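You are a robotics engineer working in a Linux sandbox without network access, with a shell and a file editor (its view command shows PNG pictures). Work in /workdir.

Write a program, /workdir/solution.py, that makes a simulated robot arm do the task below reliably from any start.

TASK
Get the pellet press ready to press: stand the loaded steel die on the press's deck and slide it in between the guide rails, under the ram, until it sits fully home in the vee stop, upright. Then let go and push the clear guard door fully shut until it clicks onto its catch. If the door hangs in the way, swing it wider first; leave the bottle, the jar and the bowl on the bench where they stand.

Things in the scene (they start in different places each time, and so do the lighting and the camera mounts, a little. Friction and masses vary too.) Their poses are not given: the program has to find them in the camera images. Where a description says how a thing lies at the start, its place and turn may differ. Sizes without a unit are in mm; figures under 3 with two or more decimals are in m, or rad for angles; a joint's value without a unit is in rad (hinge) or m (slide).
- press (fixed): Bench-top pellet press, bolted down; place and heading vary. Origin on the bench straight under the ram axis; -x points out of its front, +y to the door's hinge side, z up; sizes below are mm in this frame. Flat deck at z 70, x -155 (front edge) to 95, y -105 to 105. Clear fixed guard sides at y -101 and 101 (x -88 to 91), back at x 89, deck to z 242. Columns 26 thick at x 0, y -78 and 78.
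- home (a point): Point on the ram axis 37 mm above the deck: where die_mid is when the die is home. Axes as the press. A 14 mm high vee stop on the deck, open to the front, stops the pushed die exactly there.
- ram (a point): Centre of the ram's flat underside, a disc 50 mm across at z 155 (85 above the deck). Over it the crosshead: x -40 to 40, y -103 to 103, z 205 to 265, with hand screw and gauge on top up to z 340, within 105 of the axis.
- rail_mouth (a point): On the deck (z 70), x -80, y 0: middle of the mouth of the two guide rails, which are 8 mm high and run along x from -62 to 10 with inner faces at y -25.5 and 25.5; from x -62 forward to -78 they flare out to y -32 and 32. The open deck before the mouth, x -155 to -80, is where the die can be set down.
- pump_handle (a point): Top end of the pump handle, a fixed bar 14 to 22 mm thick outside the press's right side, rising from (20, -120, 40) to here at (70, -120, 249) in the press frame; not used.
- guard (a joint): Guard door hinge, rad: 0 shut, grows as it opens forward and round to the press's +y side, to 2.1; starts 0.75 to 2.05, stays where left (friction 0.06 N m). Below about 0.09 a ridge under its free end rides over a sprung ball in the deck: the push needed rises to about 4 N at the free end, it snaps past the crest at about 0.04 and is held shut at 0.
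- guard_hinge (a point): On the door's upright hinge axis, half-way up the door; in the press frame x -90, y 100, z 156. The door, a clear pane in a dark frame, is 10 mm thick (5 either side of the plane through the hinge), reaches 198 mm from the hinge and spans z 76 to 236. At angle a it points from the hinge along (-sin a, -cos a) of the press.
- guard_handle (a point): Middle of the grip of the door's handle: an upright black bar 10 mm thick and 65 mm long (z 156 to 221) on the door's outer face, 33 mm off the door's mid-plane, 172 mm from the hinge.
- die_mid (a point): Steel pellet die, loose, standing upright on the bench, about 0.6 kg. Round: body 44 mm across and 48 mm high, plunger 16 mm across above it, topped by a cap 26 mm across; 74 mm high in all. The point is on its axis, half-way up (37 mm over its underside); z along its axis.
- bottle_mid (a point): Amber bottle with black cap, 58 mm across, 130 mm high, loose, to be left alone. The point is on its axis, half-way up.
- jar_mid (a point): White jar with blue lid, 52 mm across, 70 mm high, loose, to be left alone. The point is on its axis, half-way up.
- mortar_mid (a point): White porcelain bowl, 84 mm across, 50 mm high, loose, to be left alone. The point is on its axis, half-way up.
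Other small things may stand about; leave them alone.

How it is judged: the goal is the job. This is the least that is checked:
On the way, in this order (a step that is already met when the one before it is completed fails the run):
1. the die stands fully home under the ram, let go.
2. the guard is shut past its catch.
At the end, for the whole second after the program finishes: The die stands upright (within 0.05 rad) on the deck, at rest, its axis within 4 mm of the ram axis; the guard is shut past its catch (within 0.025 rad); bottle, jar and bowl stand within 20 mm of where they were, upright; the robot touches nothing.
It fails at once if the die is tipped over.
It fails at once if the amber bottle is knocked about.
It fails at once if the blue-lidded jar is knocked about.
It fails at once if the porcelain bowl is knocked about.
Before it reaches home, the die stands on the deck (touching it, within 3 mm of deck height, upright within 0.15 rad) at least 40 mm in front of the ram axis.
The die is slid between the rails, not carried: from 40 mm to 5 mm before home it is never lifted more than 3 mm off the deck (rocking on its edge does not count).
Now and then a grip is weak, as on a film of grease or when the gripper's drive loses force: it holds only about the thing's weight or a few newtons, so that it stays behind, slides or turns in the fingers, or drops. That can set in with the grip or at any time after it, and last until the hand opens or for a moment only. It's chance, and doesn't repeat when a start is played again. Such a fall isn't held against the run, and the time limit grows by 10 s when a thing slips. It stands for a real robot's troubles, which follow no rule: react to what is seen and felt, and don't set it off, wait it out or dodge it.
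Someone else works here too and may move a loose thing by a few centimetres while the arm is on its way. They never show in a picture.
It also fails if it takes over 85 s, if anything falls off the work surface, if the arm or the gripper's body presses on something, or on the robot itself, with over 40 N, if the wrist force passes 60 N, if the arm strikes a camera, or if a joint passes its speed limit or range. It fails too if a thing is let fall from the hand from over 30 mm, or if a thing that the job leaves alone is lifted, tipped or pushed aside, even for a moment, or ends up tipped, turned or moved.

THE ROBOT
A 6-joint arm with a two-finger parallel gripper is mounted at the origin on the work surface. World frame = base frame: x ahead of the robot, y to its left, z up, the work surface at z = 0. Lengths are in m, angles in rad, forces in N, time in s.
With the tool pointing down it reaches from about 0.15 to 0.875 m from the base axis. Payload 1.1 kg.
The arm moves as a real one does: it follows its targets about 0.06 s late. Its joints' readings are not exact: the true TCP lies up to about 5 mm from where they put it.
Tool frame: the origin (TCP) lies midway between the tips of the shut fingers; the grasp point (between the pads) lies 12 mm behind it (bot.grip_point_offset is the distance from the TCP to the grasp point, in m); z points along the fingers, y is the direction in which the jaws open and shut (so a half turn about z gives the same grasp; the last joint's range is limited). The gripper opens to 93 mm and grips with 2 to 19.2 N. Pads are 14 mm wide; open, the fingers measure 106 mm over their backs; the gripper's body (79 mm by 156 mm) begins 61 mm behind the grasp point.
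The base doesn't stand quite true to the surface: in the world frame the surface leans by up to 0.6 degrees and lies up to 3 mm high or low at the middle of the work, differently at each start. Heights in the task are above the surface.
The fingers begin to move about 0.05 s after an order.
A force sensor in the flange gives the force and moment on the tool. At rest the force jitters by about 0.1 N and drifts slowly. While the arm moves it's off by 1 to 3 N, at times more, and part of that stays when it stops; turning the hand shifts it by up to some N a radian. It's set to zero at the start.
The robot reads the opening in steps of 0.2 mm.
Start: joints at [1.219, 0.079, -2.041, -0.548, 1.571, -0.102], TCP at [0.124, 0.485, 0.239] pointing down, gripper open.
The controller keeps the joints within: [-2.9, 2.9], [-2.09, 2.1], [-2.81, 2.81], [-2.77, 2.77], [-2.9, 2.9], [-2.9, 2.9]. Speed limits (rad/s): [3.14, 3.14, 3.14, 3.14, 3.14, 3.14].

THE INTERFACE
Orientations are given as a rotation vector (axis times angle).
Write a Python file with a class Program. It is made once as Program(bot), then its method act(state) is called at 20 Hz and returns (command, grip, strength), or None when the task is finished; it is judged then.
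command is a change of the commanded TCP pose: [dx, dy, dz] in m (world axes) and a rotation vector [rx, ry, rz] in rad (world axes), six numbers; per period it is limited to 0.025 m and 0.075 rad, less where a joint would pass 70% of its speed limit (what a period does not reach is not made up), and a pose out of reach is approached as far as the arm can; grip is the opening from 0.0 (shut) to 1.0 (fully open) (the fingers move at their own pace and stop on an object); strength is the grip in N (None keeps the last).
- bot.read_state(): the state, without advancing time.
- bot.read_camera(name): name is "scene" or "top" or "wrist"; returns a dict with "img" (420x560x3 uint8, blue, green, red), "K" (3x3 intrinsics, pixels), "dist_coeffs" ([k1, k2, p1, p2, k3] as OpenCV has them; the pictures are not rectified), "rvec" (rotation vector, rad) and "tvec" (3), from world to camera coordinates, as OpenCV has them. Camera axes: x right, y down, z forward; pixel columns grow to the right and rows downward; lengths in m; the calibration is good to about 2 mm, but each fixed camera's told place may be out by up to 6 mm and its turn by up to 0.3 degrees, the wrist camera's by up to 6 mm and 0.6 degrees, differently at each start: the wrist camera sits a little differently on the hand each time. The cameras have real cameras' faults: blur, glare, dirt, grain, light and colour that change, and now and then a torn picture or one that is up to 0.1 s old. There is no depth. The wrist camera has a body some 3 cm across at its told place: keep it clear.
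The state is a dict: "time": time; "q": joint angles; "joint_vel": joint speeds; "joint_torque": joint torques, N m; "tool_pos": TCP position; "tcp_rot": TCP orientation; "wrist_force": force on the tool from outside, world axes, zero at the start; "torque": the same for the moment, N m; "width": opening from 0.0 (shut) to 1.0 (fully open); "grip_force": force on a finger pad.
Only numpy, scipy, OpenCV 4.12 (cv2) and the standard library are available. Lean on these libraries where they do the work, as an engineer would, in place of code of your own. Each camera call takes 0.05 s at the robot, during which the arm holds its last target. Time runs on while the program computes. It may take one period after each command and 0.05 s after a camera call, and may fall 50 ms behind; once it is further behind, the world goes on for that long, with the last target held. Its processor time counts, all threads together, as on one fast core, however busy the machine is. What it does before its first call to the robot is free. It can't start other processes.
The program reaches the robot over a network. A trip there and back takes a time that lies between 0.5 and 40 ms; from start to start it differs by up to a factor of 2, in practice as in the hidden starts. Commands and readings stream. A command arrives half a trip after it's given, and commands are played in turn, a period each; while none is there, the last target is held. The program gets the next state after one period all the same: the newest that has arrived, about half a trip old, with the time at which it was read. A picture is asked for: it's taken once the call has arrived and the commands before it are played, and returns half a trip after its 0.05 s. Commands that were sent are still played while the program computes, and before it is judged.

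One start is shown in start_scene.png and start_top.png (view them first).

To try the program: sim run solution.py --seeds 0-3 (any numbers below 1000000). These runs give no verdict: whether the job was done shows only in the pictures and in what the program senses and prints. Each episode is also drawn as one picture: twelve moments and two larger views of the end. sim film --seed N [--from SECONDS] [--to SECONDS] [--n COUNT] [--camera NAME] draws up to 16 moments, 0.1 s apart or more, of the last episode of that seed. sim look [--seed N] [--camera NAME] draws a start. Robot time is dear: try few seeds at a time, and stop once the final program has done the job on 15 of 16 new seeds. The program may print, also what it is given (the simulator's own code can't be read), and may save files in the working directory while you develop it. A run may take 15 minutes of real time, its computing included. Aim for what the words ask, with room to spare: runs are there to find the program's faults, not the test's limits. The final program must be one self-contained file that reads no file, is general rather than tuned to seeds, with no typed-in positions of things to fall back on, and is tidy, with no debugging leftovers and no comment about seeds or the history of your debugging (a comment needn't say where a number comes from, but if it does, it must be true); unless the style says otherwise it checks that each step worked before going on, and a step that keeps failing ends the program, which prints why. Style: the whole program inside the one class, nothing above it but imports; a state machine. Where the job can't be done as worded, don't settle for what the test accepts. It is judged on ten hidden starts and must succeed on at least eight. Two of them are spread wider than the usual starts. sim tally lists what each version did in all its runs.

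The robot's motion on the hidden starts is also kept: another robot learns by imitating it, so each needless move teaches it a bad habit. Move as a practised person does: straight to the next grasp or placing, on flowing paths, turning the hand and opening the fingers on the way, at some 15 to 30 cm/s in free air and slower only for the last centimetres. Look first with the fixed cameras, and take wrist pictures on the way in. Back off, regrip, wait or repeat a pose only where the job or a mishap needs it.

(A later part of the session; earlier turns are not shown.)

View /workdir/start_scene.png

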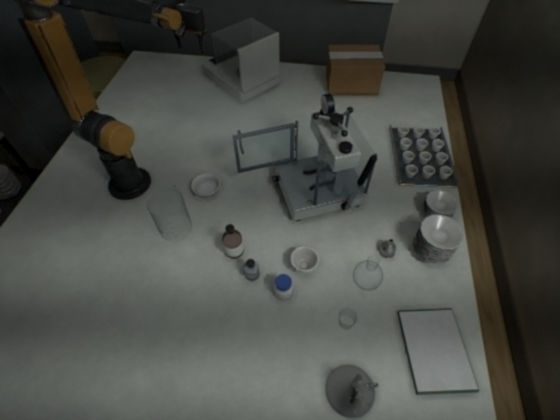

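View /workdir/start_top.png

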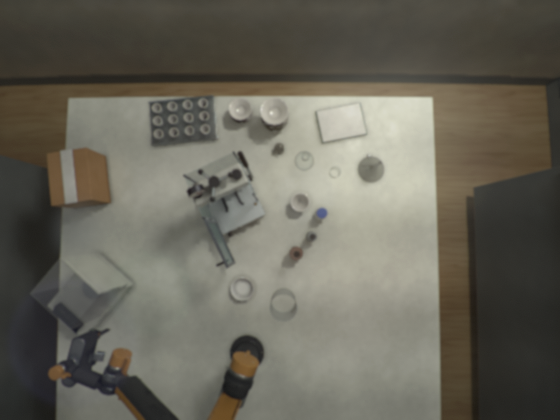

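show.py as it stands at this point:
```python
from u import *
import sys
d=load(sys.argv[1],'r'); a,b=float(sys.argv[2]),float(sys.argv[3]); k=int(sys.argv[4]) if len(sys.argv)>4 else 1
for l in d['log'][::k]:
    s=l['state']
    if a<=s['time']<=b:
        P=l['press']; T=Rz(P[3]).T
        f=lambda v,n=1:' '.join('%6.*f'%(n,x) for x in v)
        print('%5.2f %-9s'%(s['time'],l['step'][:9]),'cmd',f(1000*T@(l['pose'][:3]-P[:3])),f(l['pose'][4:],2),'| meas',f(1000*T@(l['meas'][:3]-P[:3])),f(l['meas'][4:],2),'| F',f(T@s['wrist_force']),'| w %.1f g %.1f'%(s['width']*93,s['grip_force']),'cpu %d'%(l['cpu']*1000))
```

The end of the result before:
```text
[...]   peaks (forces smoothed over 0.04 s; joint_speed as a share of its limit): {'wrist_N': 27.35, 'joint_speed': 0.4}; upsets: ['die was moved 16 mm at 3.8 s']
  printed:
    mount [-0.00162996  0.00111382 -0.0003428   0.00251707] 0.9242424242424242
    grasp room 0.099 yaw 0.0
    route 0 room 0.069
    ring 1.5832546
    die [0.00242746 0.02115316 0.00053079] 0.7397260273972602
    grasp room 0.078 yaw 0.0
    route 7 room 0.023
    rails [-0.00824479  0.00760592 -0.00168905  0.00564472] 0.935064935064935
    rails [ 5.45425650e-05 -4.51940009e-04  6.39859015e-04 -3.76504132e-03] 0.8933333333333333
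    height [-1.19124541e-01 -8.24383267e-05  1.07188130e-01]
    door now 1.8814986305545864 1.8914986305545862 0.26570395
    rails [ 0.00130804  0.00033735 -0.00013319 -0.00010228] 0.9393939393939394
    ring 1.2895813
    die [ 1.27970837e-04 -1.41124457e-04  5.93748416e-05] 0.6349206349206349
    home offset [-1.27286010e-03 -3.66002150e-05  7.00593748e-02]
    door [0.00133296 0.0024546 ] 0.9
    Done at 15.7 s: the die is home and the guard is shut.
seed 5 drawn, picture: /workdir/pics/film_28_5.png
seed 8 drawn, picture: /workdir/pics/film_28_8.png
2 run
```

View /workdir/pics/film_28_8.png

```bash
cd /workdir; python3 show.py 8 3.5 6 2; python3 show.py 8 8.3 11.7 2;python3 show.py 8 14 17 ; python3 show.py 5 0 5 3;python3 show.py 5 11 14 2
```

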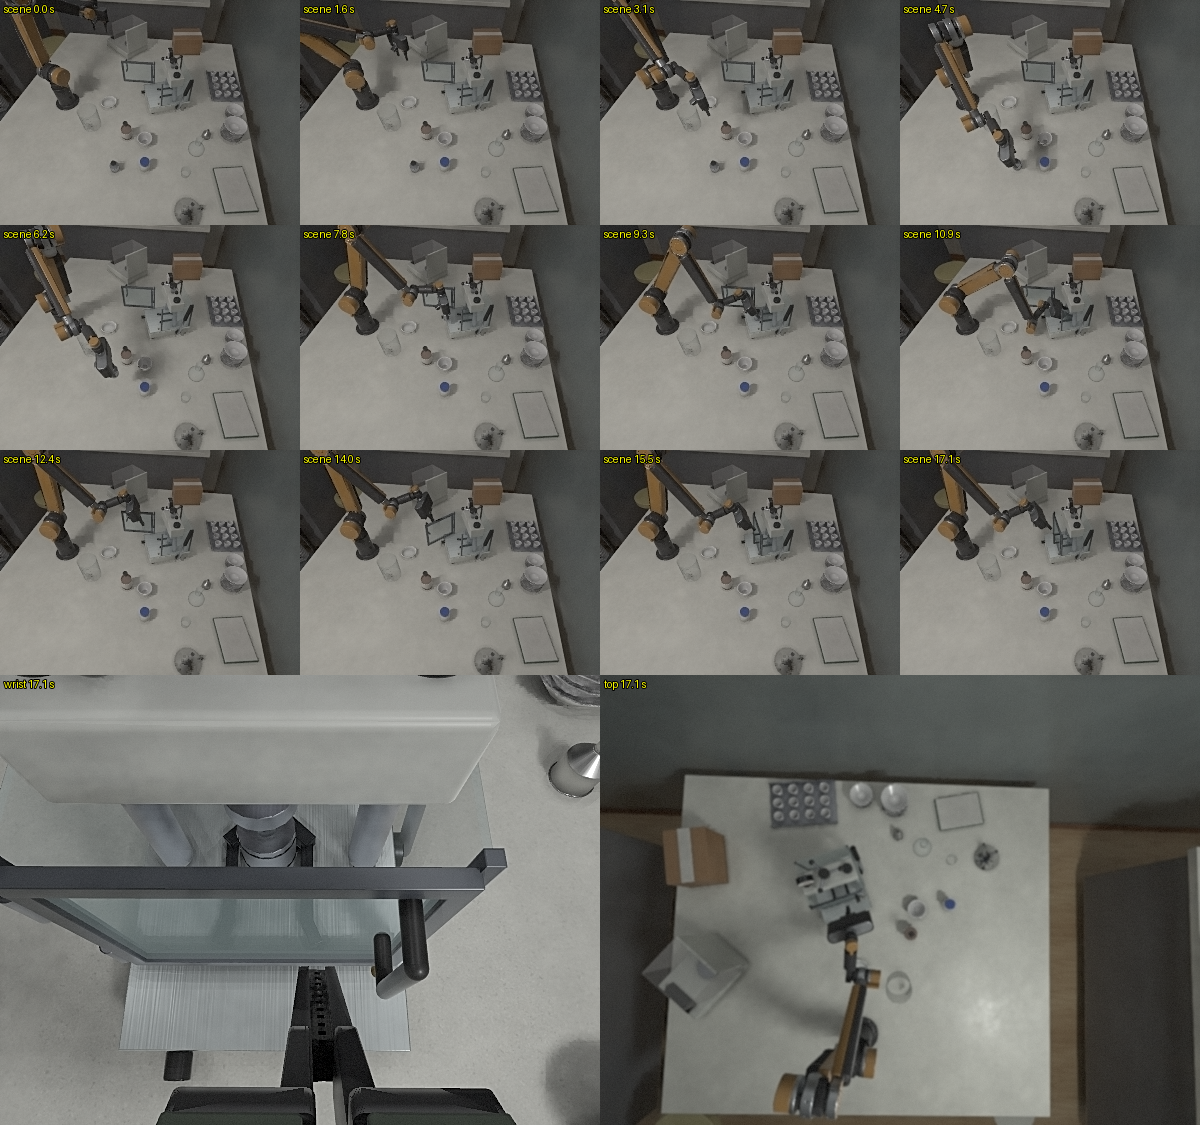

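```text
 3.58 approach  cmd -398.8 -324.0  199.3   0.14 | meas -398.4 -295.3  202.8   0.13 | F   -1.2    5.1   -0.2 | w 73.9 g 0.0 cpu 0
 3.67 approach  cmd -399.2 -351.2  196.9   0.14 | meas -398.8 -322.5  201.2   0.14 | F    0.4    4.8   -0.2 | w 73.9 g 0.0 cpu 0
 3.77 approach  cmd -399.7 -377.7  190.7   0.14 | meas -399.1 -349.8  199.1   0.14 | F   -0.8    3.6    0.5 | w 73.9 g 0.0 cpu 1
 3.88 approach  cmd -400.0 -398.9  178.7   0.15 | meas -399.6 -376.4  193.3   0.15 | F    0.0    2.5   -1.1 | w 73.9 g 0.0 cpu 0
 3.98 approach  cmd -400.2 -409.0  162.6   0.15 | meas -400.1 -397.8  181.3   0.15 | F   -0.4    5.4   -1.2 | w 73.9 g 0.0 cpu 2
 4.08 approach  cmd -400.2 -410.5  141.6   0.15 | meas -400.4 -408.0  165.0   0.15 | F   -1.7    5.1    0.3 | w 73.9 g 0.0 cpu 0
 4.17 approach  cmd -400.2 -410.5  121.2   0.15 | meas -400.0 -410.9  145.4   0.15 | F   -0.7    4.6   -0.3 | w 73.9 g 0.0 cpu 1
 4.28 approach  cmd -400.2 -410.5  110.0   0.15 | meas -400.3 -409.9  123.6   0.15 | F   -0.7    5.2   -2.4 | w 73.9 g 0.0 cpu 0
 4.42 grasp     cmd -394.7 -399.6  109.6   0.15 | meas -400.4 -408.9  110.1   0.15 | F   -2.0    3.8   -0.8 | w 73.9 g 0.0 cpu 0
 4.53 grasp     cmd -391.7 -393.7  100.0   0.15 | meas -395.5 -400.3  110.2   0.15 | F   -1.0    5.4   -0.8 | w 73.9 g 0.0 cpu 0
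 4.62 grasp     cmd -390.8 -391.9   86.2   0.15 | meas -390.8 -394.3  104.6   0.16 | F   -0.2    4.8    0.5 | w 73.9 g 0.0 cpu 0
 4.72 grasp     cmd -390.6 -391.5   72.2   0.15 | meas -389.8 -391.9   90.3   0.15 | F   -0.9    5.3   -1.7 | w 73.9 g 0.0 cpu 0
 4.83 grasp     cmd -390.6 -391.5   58.2   0.15 | meas -389.8 -391.4   75.6   0.15 | F   -0.1    5.2   -0.0 | w 73.9 g 0.0 cpu 1
 4.92 grasp     cmd -390.6 -391.5   44.2   0.15 | meas -389.8 -391.4   61.4   0.15 | F   -0.6    5.9   -0.3 | w 73.9 g 0.0 cpu 1
 5.03 grasp     cmd -390.6 -391.5   37.5   0.15 | meas -390.0 -390.7   47.1   0.15 | F   -1.0    4.3   -0.9 | w 73.9 g 0.0 cpu 0
 5.12 grasp     cmd -390.6 -391.5   35.5   0.15 | meas -390.5 -389.6   37.9   0.15 | F   -1.1    5.3   -1.4 | w 73.9 g 0.0 cpu 0
 5.22 grasp     cmd -390.6 -391.5   35.5   0.15 | meas -390.2 -390.5   36.7   0.15 | F   -0.2    5.0   -0.4 | w 73.9 g 0.0 cpu 0
 5.33 grasp     cmd -390.6 -391.5   35.5   0.15 | meas -390.0 -390.9   37.0   0.15 | F   -0.6    4.8   -0.8 | w 55.8 g 0.0 cpu 0
 5.42 carry     cmd -390.6 -391.5   37.8   0.15 | meas -390.0 -391.1   37.1   0.15 | F   -0.6    5.0   -1.1 | w 43.5 g 19.2 cpu 63
 5.53 carry     cmd -390.6 -391.5   49.0   0.15 | meas -390.4 -390.3   37.2   0.15 | F   -0.6    4.0   -7.4 | w 43.5 g 19.2 cpu 1
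 5.62 carry     cmd -390.6 -391.5   69.3   0.15 | meas -391.1 -388.7   45.5   0.15 | F   -0.4    5.3   -7.8 | w 43.5 g 19.2 cpu 1
 5.72 carry     cmd -390.6 -391.5   96.8   0.15 | meas -391.0 -389.1   66.0   0.15 | F   -0.8    4.9   -8.1 | w 43.5 g 19.2 cpu 0
 5.83 carry     cmd -390.6 -391.4  124.8   0.15 | meas -391.1 -388.6   93.3   0.15 | F    0.6    6.1   -6.5 | w 43.5 g 19.2 cpu 0
 5.92 carry     cmd -389.5 -389.0  150.3   0.15 | meas -390.9 -389.2  122.4   0.15 | F   -0.2    4.7   -6.0 | w 43.5 g 19.2 cpu 0
 8.38 set_down  cmd -121.2   -0.4  112.1   0.15 | meas -122.0   -1.5  121.1   0.15 | F   -0.8    5.3   -6.5 | w 43.5 g 19.2 cpu 0
 8.48 set_down  cmd -121.1   -0.1  108.6   0.15 | meas -120.8    0.2  112.7   0.15 | F   -0.6    5.5   -7.2 | w 43.5 g 19.2 cpu 1
 8.58 set_down  cmd -121.0   -0.0  105.1   0.15 | meas -120.4    0.3  108.8   0.15 | F   -0.9    4.8   -5.8 | w 43.5 g 19.2 cpu 0
 8.68 slide     cmd -119.9   -0.0  106.2   0.16 | meas -119.1   -0.1  107.2   0.16 | F   -0.9    5.2    0.9 | w 43.8 g 5.0 cpu 56
 8.83 slide     cmd -115.0   -0.0  106.1   0.21 | meas -118.9    0.4  107.6   0.16 | F   -1.6    5.5   -6.9 | w 43.8 g 5.0 cpu 0
 8.93 slide     cmd -106.7   -0.0  105.9   0.28 | meas -113.5    1.1  108.6   0.21 | F   -0.8    4.5   -7.5 | w 43.8 g 5.0 cpu 0
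 9.03 slide     cmd  -98.0   -0.0  105.8   0.36 | meas -105.0    1.2  109.0   0.29 | F   -0.2    4.6   -5.2 | w 43.8 g 5.0 cpu 0
 9.13 slide     cmd  -89.2   -0.0  105.6   0.45 | meas  -96.5    1.2  108.3   0.37 | F   -1.1    3.3   -5.3 | w 43.8 g 5.0 cpu 0
 9.23 slide     cmd  -80.5   -0.0  105.4   0.53 | meas  -87.7    1.2  108.5   0.45 | F   -2.1    5.3   -3.3 | w 43.8 g 5.0 cpu 1
 9.33 slide     cmd  -71.8   -0.0  105.2   0.61 | meas  -79.2    1.2  108.6   0.54 | F   -2.0    5.5   -2.5 | w 43.8 g 5.0 cpu 0
 9.43 slide     cmd  -63.0   -0.0  105.0   0.69 | meas  -70.3    1.2  108.7   0.62 | F   -2.1    5.1   -3.5 | w 43.8 g 5.0 cpu 0
 9.53 slide     cmd  -54.3   -0.0  104.8   0.77 | meas  -61.5    1.2  108.8   0.70 | F   -2.1    6.0   -2.6 | w 43.8 g 5.0 cpu 0
 9.63 slide     cmd  -45.6   -0.0  104.6   0.86 | meas  -52.8    1.2  108.8   0.78 | F   -2.0    4.8   -1.6 | w 43.8 g 5.0 cpu 0
 9.73 slide     cmd  -36.8   -0.0  104.4   0.94 | meas  -44.0    1.2  108.8   0.86 | F   -1.9    4.7   -1.7 | w 43.8 g 5.0 cpu 0
 9.83 slide     cmd  -30.1   -0.0  104.3   1.00 | meas  -35.4    1.2  108.7   0.95 | F   -0.5    4.8   -1.9 | w 43.8 g 5.0 cpu 0
 9.93 slide     cmd  -28.0   -0.0  104.3   1.02 | meas  -28.6    1.2  108.4   1.01 | F   -1.0    5.5    1.2 | w 43.8 g 5.0 cpu 0
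10.03 slide     cmd  -20.0   -0.0  103.8   1.02 | meas  -25.8    1.0  108.2   1.03 | F   -2.8    5.7    0.2 | w 43.5 g 19.2 cpu 0
10.13 slide     cmd  -12.0    0.0  103.4   1.02 | meas  -18.9    0.0  108.1   1.03 | F   -1.0    5.3   -1.7 | w 43.5 g 19.2 cpu 0
10.23 slide     cmd   -9.0    0.0  103.3   1.02 | meas  -10.9    0.1  108.0   1.03 | F   -0.8    4.6    1.0 | w 43.5 g 19.2 cpu 1
10.33 slide     cmd   -6.5    0.0  103.2   1.02 | meas   -7.3    0.3  108.0   1.03 | F   -1.5    4.8    1.2 | w 43.5 g 19.2 cpu 0
10.43 slide     cmd   -4.0    0.0  103.1   1.02 | meas   -5.0    0.2  107.9   1.03 | F   -1.5    5.2    1.8 | w 43.5 g 19.2 cpu 2
10.53 slide     cmd   -1.5    0.0  103.1   1.02 | meas   -2.5    0.2  107.9   1.03 | F   -1.5    5.1    1.1 | w 43.5 g 19.2 cpu 0
10.63 slide     cmd    1.0    0.0  103.0   1.02 | meas   -0.0    0.1  107.9   1.03 | F   -1.6    5.3    1.7 | w 43.5 g 19.2 cpu 0
10.73 slide     cmd    3.5    0.0  102.9   1.02 | meas    2.5    0.1  107.9   1.03 | F   -1.7    4.9    1.6 | w 43.5 g 19.2 cpu 0
10.83 release   cmd    2.7   -0.0  102.9   1.02 | meas    4.3   -0.3  108.0   1.03 | F  -15.5    4.8    5.6 | w 43.5 g 19.2 cpu 0
11.04 release   cmd   -1.9   -0.0  103.9   1.00 | meas    3.6    0.2  104.3   1.02 | F    0.5    5.4   -4.5 | w 70.5 g 0.0 cpu 0
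11.14 release   cmd  -12.6   -0.0  106.1   0.95 | meas   -1.6    1.5  101.5   0.99 | F    0.6    5.3   -6.2 | w 73.5 g 0.0 cpu 0
11.24 release   cmd  -26.3   -0.0  109.0   0.88 | meas  -12.3    2.1  103.2   0.94 | F    0.0    5.4   -5.6 | w 73.9 g 0.0 cpu 0
11.34 release   cmd  -39.9   -0.0  111.8   0.82 | meas  -25.7    2.1  107.4   0.88 | F   -0.0    3.6   -4.9 | w 73.9 g 0.0 cpu 0
11.44 release   cmd  -52.9   -0.0  114.5   0.75 | meas  -39.3    2.0  111.0   0.82 | F   -0.3    5.4   -4.4 | w 73.9 g 0.0 cpu 0
11.54 release   cmd  -60.0   -0.0  116.0   0.72 | meas  -52.0    1.9  114.4   0.76 | F    0.3    4.4   -3.5 | w 73.9 g 0.0 cpu 3
11.69 shut_door cmd  -69.5    0.0  125.4   0.69 | meas  -59.8    1.7  118.0   0.72 | F    0.0    4.7   -4.2 | w 73.9 g 0.0 cpu 1
14.04 shut_door cmd -202.1   30.4  222.0   0.42 | meas -212.7   53.4  223.1   0.38 | F   -0.5    9.5   -2.3 | w 0.5 g 0.6 cpu 0
14.09 shut_door cmd -195.5   20.7  222.0   0.43 | meas -208.2   42.8  222.7   0.40 | F   -0.9    9.9   -2.9 | w 0.5 g 0.6 cpu 1
14.14 shut_door cmd -188.0   11.6  222.0   0.45 | meas -202.6   32.6  222.5   0.42 | F   -1.8    7.6   -2.7 | w 0.5 g 0.6 cpu 0
14.19 shut_door cmd -179.8    3.3  222.0   0.47 | meas -196.0   22.8  222.3   0.43 | F   -0.6    7.9   -1.7 | w 0.5 g 0.5 cpu 0
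14.24 shut_door cmd -170.8   -4.3  222.0   0.49 | meas -188.6   13.7  222.2   0.45 | F    0.3    6.9   -2.4 | w 0.5 g 0.5 cpu 1
14.29 shut_door cmd -161.2  -11.1  222.0   0.51 | meas -180.4    5.3  222.1   0.47 | F   -0.4    7.8   -2.9 | w 0.5 g 0.5 cpu 0
14.34 shut_door cmd -151.1  -17.0  222.0   0.52 | meas -171.5   -2.3  222.0   0.49 | F   -0.9    7.0   -1.9 | w 0.5 g 0.5 cpu 0
14.39 shut_door cmd -141.5  -21.5  222.0   0.54 | meas -161.9   -9.2  221.9   0.50 | F   -0.5    6.6   -2.8 | w 0.5 g 0.5 cpu 0
14.44 shut_door cmd -133.5  -24.6  222.0   0.55 | meas -151.9  -15.1  221.7   0.52 | F   -0.5    6.0   -3.1 | w 0.5 g 0.4 cpu 1
14.49 shut_door cmd -127.1  -26.7  222.0   0.56 | meas -142.4  -19.9  221.6   0.54 | F   -0.9    5.3   -2.9 | w 0.5 g 0.3 cpu 0
14.54 shut_door cmd -122.5  -28.2  222.0   0.57 | meas -134.2  -23.3  221.3   0.55 | F   -0.9    6.8   -2.5 | w 0.5 g 0.2 cpu 0
14.59 shut_door cmd -119.8  -29.1  222.0   0.57 | meas -127.8  -25.5  221.1   0.56 | F    0.1    5.8   -2.3 | w 0.5 g 0.2 cpu 0
14.64 shut_door cmd -118.7  -29.5  222.0   0.58 | meas -123.1  -27.0  221.1   0.57 | F   -1.2    4.7   -3.3 | w 0.5 g 0.1 cpu 1
14.69 shut_door cmd -117.3  -29.6  222.0   0.58 | meas -120.2  -27.9  221.3   0.57 | F   -0.7    4.6   -3.1 | w 0.5 g 0.1 cpu 2
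14.74 shut_door cmd -115.9  -29.7  222.0   0.58 | meas -118.7  -28.4  221.6   0.58 | F   -1.4    4.9   -3.8 | w 0.5 g 0.3 cpu 1
14.79 shut_door cmd -114.5  -29.9  222.0   0.58 | meas -117.5  -28.6  222.1   0.58 | F   -1.4    5.9   -4.1 | w 0.5 g 0.3 cpu 0
14.84 shut_door cmd -113.1  -30.0  222.0   0.58 | meas -116.1  -29.0  222.6   0.58 | F   -2.0    5.9   -4.3 | w 0.5 g 0.3 cpu 0
14.89 shut_door cmd -111.7  -30.1  222.0   0.58 | meas -114.9  -29.2  222.6   0.58 | F   -9.4    7.6   -2.3 | w 0.5 g 4.2 cpu 0
14.94 shut_door cmd -110.3  -30.2  222.0   0.58 | meas -113.8  -29.4  222.5   0.58 | F   -8.1    7.7   -0.7 | w 0.5 g 3.7 cpu 1
14.99 shut_door cmd -108.9  -30.4  222.0   0.58 | meas -112.4  -29.6  222.5   0.58 | F   -7.2    8.3   -1.1 | w 0.5 g 3.1 cpu 0
15.04 shut_door cmd -107.4  -30.5  222.0   0.59 | meas -110.9  -29.7  222.6   0.58 | F   -5.0    6.8   -2.0 | w 0.5 g 2.0 cpu 1
15.09 shut_door cmd -106.0  -30.6  222.0   0.59 | meas -109.3  -29.9  222.6   0.59 | F   -2.0    6.4   -3.6 | w 0.5 g 0.8 cpu 1
15.14 shut_door cmd -104.6  -30.7  222.0   0.59 | meas -107.5  -30.4  223.0   0.59 | F   -0.6    5.1   -3.3 | w 0.5 g 0.0 cpu 0
15.19 shut_door cmd -103.2  -30.8  222.0   0.59 | meas -105.7  -30.7  223.4   0.59 | F   -1.0    5.5   -3.5 | w 0.5 g 0.0 cpu 0
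15.24 shut_door cmd -101.8  -31.0  222.0   0.59 | meas -104.2  -30.9  223.3   0.59 | F   -6.2    5.9   -1.7 | w 0.5 g 2.7 cpu 0
15.29 shut_door cmd -103.7  -31.0  223.2   0.59 | meas -103.6  -31.0  223.1   0.59 | F  -23.4    8.8    8.1 | w 0.5 g 11.5 cpu 0
15.34 shut_door cmd -107.6  -31.1  225.5   0.59 | meas -103.5  -31.0  223.1   0.59 | F  -28.7    9.4   10.2 | w 0.5 g 14.1 cpu 0
15.39 shut_door cmd -113.3  -31.3  228.9   0.59 | meas -104.3  -30.8  223.4   0.59 | F   -6.1    4.9   -2.6 | w 0.5 g 2.7 cpu 0
15.44 shut_door cmd -121.0  -31.6  233.5   0.60 | meas -106.6  -30.3  225.2   0.59 | F   -0.1    5.4   -3.3 | w 0.5 g 0.0 cpu 0
15.49 shut_door cmd -127.2  -31.8  237.3   0.60 | meas -111.6  -30.3  228.4   0.59 | F    0.9    5.2   -2.9 | w 0.5 g 0.0 cpu 0
15.54 shut_door cmd -131.4  -31.9  239.9   0.60 | meas -118.7  -30.4  232.7   0.60 | F   -0.3    5.5   -2.6 | w 0.5 g 0.0 cpu 0
15.59 shut_door cmd -133.3  -31.9  241.0   0.60 | meas -125.0  -30.8  237.4   0.60 | F   -1.7    5.9   -3.3 | w 0.5 g 0.0 cpu 0
15.64 shut_door cmd -134.3  -32.0  241.6   0.60 | meas -129.4  -31.2  241.1   0.60 | F   -0.9    5.1   -2.0 | w 0.5 g 0.0 cpu 0
15.69 shut_door cmd -135.0  -32.0  242.0   0.60 | meas -131.7  -31.4  243.0   0.61 | F   -0.6    4.4   -3.3 | w 0.5 g 0.0 cpu 0
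15.74 shut_door cmd -135.0  -32.0  242.0   0.60 | meas -132.9  -31.4  243.3   0.60 | F   -0.3    4.8   -3.4 | w 0.5 g 0.0 cpu 41
11.06 set_down  cmd -121.1   -0.1  109.7   0.15 | meas -121.7    0.2  113.9   0.15 | F    3.1   -1.3   -6.2 | w 43.5 g 19.2 cpu 1
11.16 set_down  cmd -121.0   -0.0  106.2   0.15 | meas -121.5    0.4  108.9   0.15 | F    2.4   -1.1   -6.4 | w 43.5 g 19.2 cpu 0
11.26 set_down  cmd -121.0   -0.0  106.2   0.15 | meas -120.5    0.4  107.2   0.15 | F   -0.6   -1.0   -1.1 | w 43.5 g 19.2 cpu 2
11.41 slide     cmd -117.8    0.1  106.1   0.18 | meas -119.4    0.5  107.3   0.16 | F    2.2   -0.8   -4.7 | w 43.8 g 5.0 cpu 0
11.51 slide     cmd -110.9    0.1  106.0   0.24 | meas -116.3    0.5  108.5   0.18 | F    1.3   -1.1   -6.0 | w 43.8 g 5.0 cpu 0
11.61 slide     cmd -102.2    0.1  105.8   0.32 | meas -109.3    0.9  109.0   0.25 | F    1.9   -0.6   -4.5 | w 43.8 g 5.0 cpu 0
11.71 slide     cmd  -93.5    0.1  105.6   0.41 | meas -100.6    1.3  108.8   0.33 | F    0.2   -2.0   -3.5 | w 43.8 g 5.0 cpu 0
11.81 slide     cmd  -84.7    0.0  105.4   0.49 | meas  -91.9    1.7  108.6   0.41 | F   -0.8   -1.8   -2.8 | w 43.8 g 5.0 cpu 0
11.91 slide     cmd  -76.0    0.0  105.2   0.57 | meas  -83.4    1.8  108.7   0.50 | F   -1.3   -2.5   -0.2 | w 43.8 g 5.0 cpu 1
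12.01 slide     cmd  -67.3    0.0  105.0   0.65 | meas  -74.6    1.8  108.9   0.58 | F   -1.7   -1.1    0.1 | w 43.8 g 5.0 cpu 0
12.11 slide     cmd  -58.6    0.0  104.8   0.73 | meas  -65.8    1.8  109.0   0.66 | F   -1.1   -1.3    1.4 | w 43.8 g 5.0 cpu 0
12.21 slide     cmd  -49.9    0.0  104.7   0.81 | meas  -57.0    1.8  109.2   0.74 | F   -2.4   -1.8    2.2 | w 43.8 g 5.0 cpu 0
12.31 slide     cmd  -41.2    0.0  104.5   0.90 | meas  -48.3    1.8  109.2   0.83 | F   -3.8   -0.3    1.4 | w 43.8 g 5.0 cpu 0
12.41 slide     cmd  -32.9    0.0  104.3   0.97 | meas  -39.6    1.8  109.3   0.91 | F   -3.9   -1.5    2.6 | w 43.8 g 5.0 cpu 0
12.51 slide     cmd  -28.2    0.0  104.2   1.02 | meas  -31.4    1.8  109.2   0.99 | F   -5.4   -1.6    4.1 | w 43.8 g 5.0 cpu 0
12.61 slide     cmd  -24.0   -0.0  104.0   1.02 | meas  -26.7    1.8  108.9   1.03 | F   -5.6   -1.0    6.4 | w 43.8 g 5.0 cpu 1
12.71 slide     cmd  -16.0    0.0  103.6   1.02 | meas  -22.7    1.5  109.0   1.03 | F   -6.6   -0.9    2.5 | w 43.5 g 19.2 cpu 1
12.81 slide     cmd   -9.8   -0.0  103.2   1.02 | meas  -14.5    0.8  108.9   1.03 | F   -5.5   -1.1    5.0 | w 43.5 g 19.2 cpu 0
12.91 slide     cmd   -7.8   -0.0  103.2   1.02 | meas   -8.2    0.3  108.8   1.03 | F   -4.6   -1.3    4.8 | w 43.5 g 19.2 cpu 0
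13.01 slide     cmd   -5.3    0.0  103.1   1.02 | meas   -6.0    0.2  108.8   1.03 | F   -6.4   -1.6    6.0 | w 43.5 g 19.2 cpu 1
13.11 slide     cmd   -2.8   -0.0  103.0   1.02 | meas   -3.5    0.2  108.8   1.03 | F   -6.2   -1.3    5.3 | w 43.5 g 19.2 cpu 0
13.21 slide     cmd   -0.3   -0.0  103.0   1.02 | meas   -1.0    0.1  108.8   1.03 | F   -5.9   -1.3    5.2 | w 43.5 g 19.2 cpu 0
13.31 slide     cmd    2.2   -0.0  102.9   1.02 | meas    1.5    0.1  108.8   1.03 | F   -5.8   -1.6    5.5 | w 43.5 g 19.2 cpu 0
13.41 release   cmd    1.5    0.0  102.9   1.02 | meas    3.6   -0.5  108.8   1.04 | F  -13.7   -4.4    8.4 | w 43.5 g 19.2 cpu 0
13.62 release   cmd   -3.1   -0.0  103.9   1.00 | meas    2.6    0.1  104.9   1.02 | F   -2.5   -1.1   -0.2 | w 70.5 g 0.0 cpu 0
13.72 release   cmd  -13.7   -0.0  106.1   0.95 | meas   -3.0    0.5  101.7   1.00 | F   -2.2   -1.9   -1.9 | w 73.5 g 0.0 cpu 0
13.82 release   cmd  -27.2   -0.0  109.0   0.88 | meas  -13.6    1.0  103.3   0.94 | F   -2.2   -1.6   -0.9 | w 73.9 g 0.0 cpu 0
13.92 release   cmd  -40.7   -0.0  111.9   0.81 | meas  -26.9    1.5  107.6   0.88 | F   -1.8   -1.2    0.0 | w 73.9 g 0.0 cpu 0
Traceback (most recent call last):
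  File "/workdir/show.py", line 7, in <module>
    P=l['press']; T=Rz(P[3]).T
                       ~^^^
IndexError: too many indices for array: array is 0-dimensional, but 1 were indexed
```

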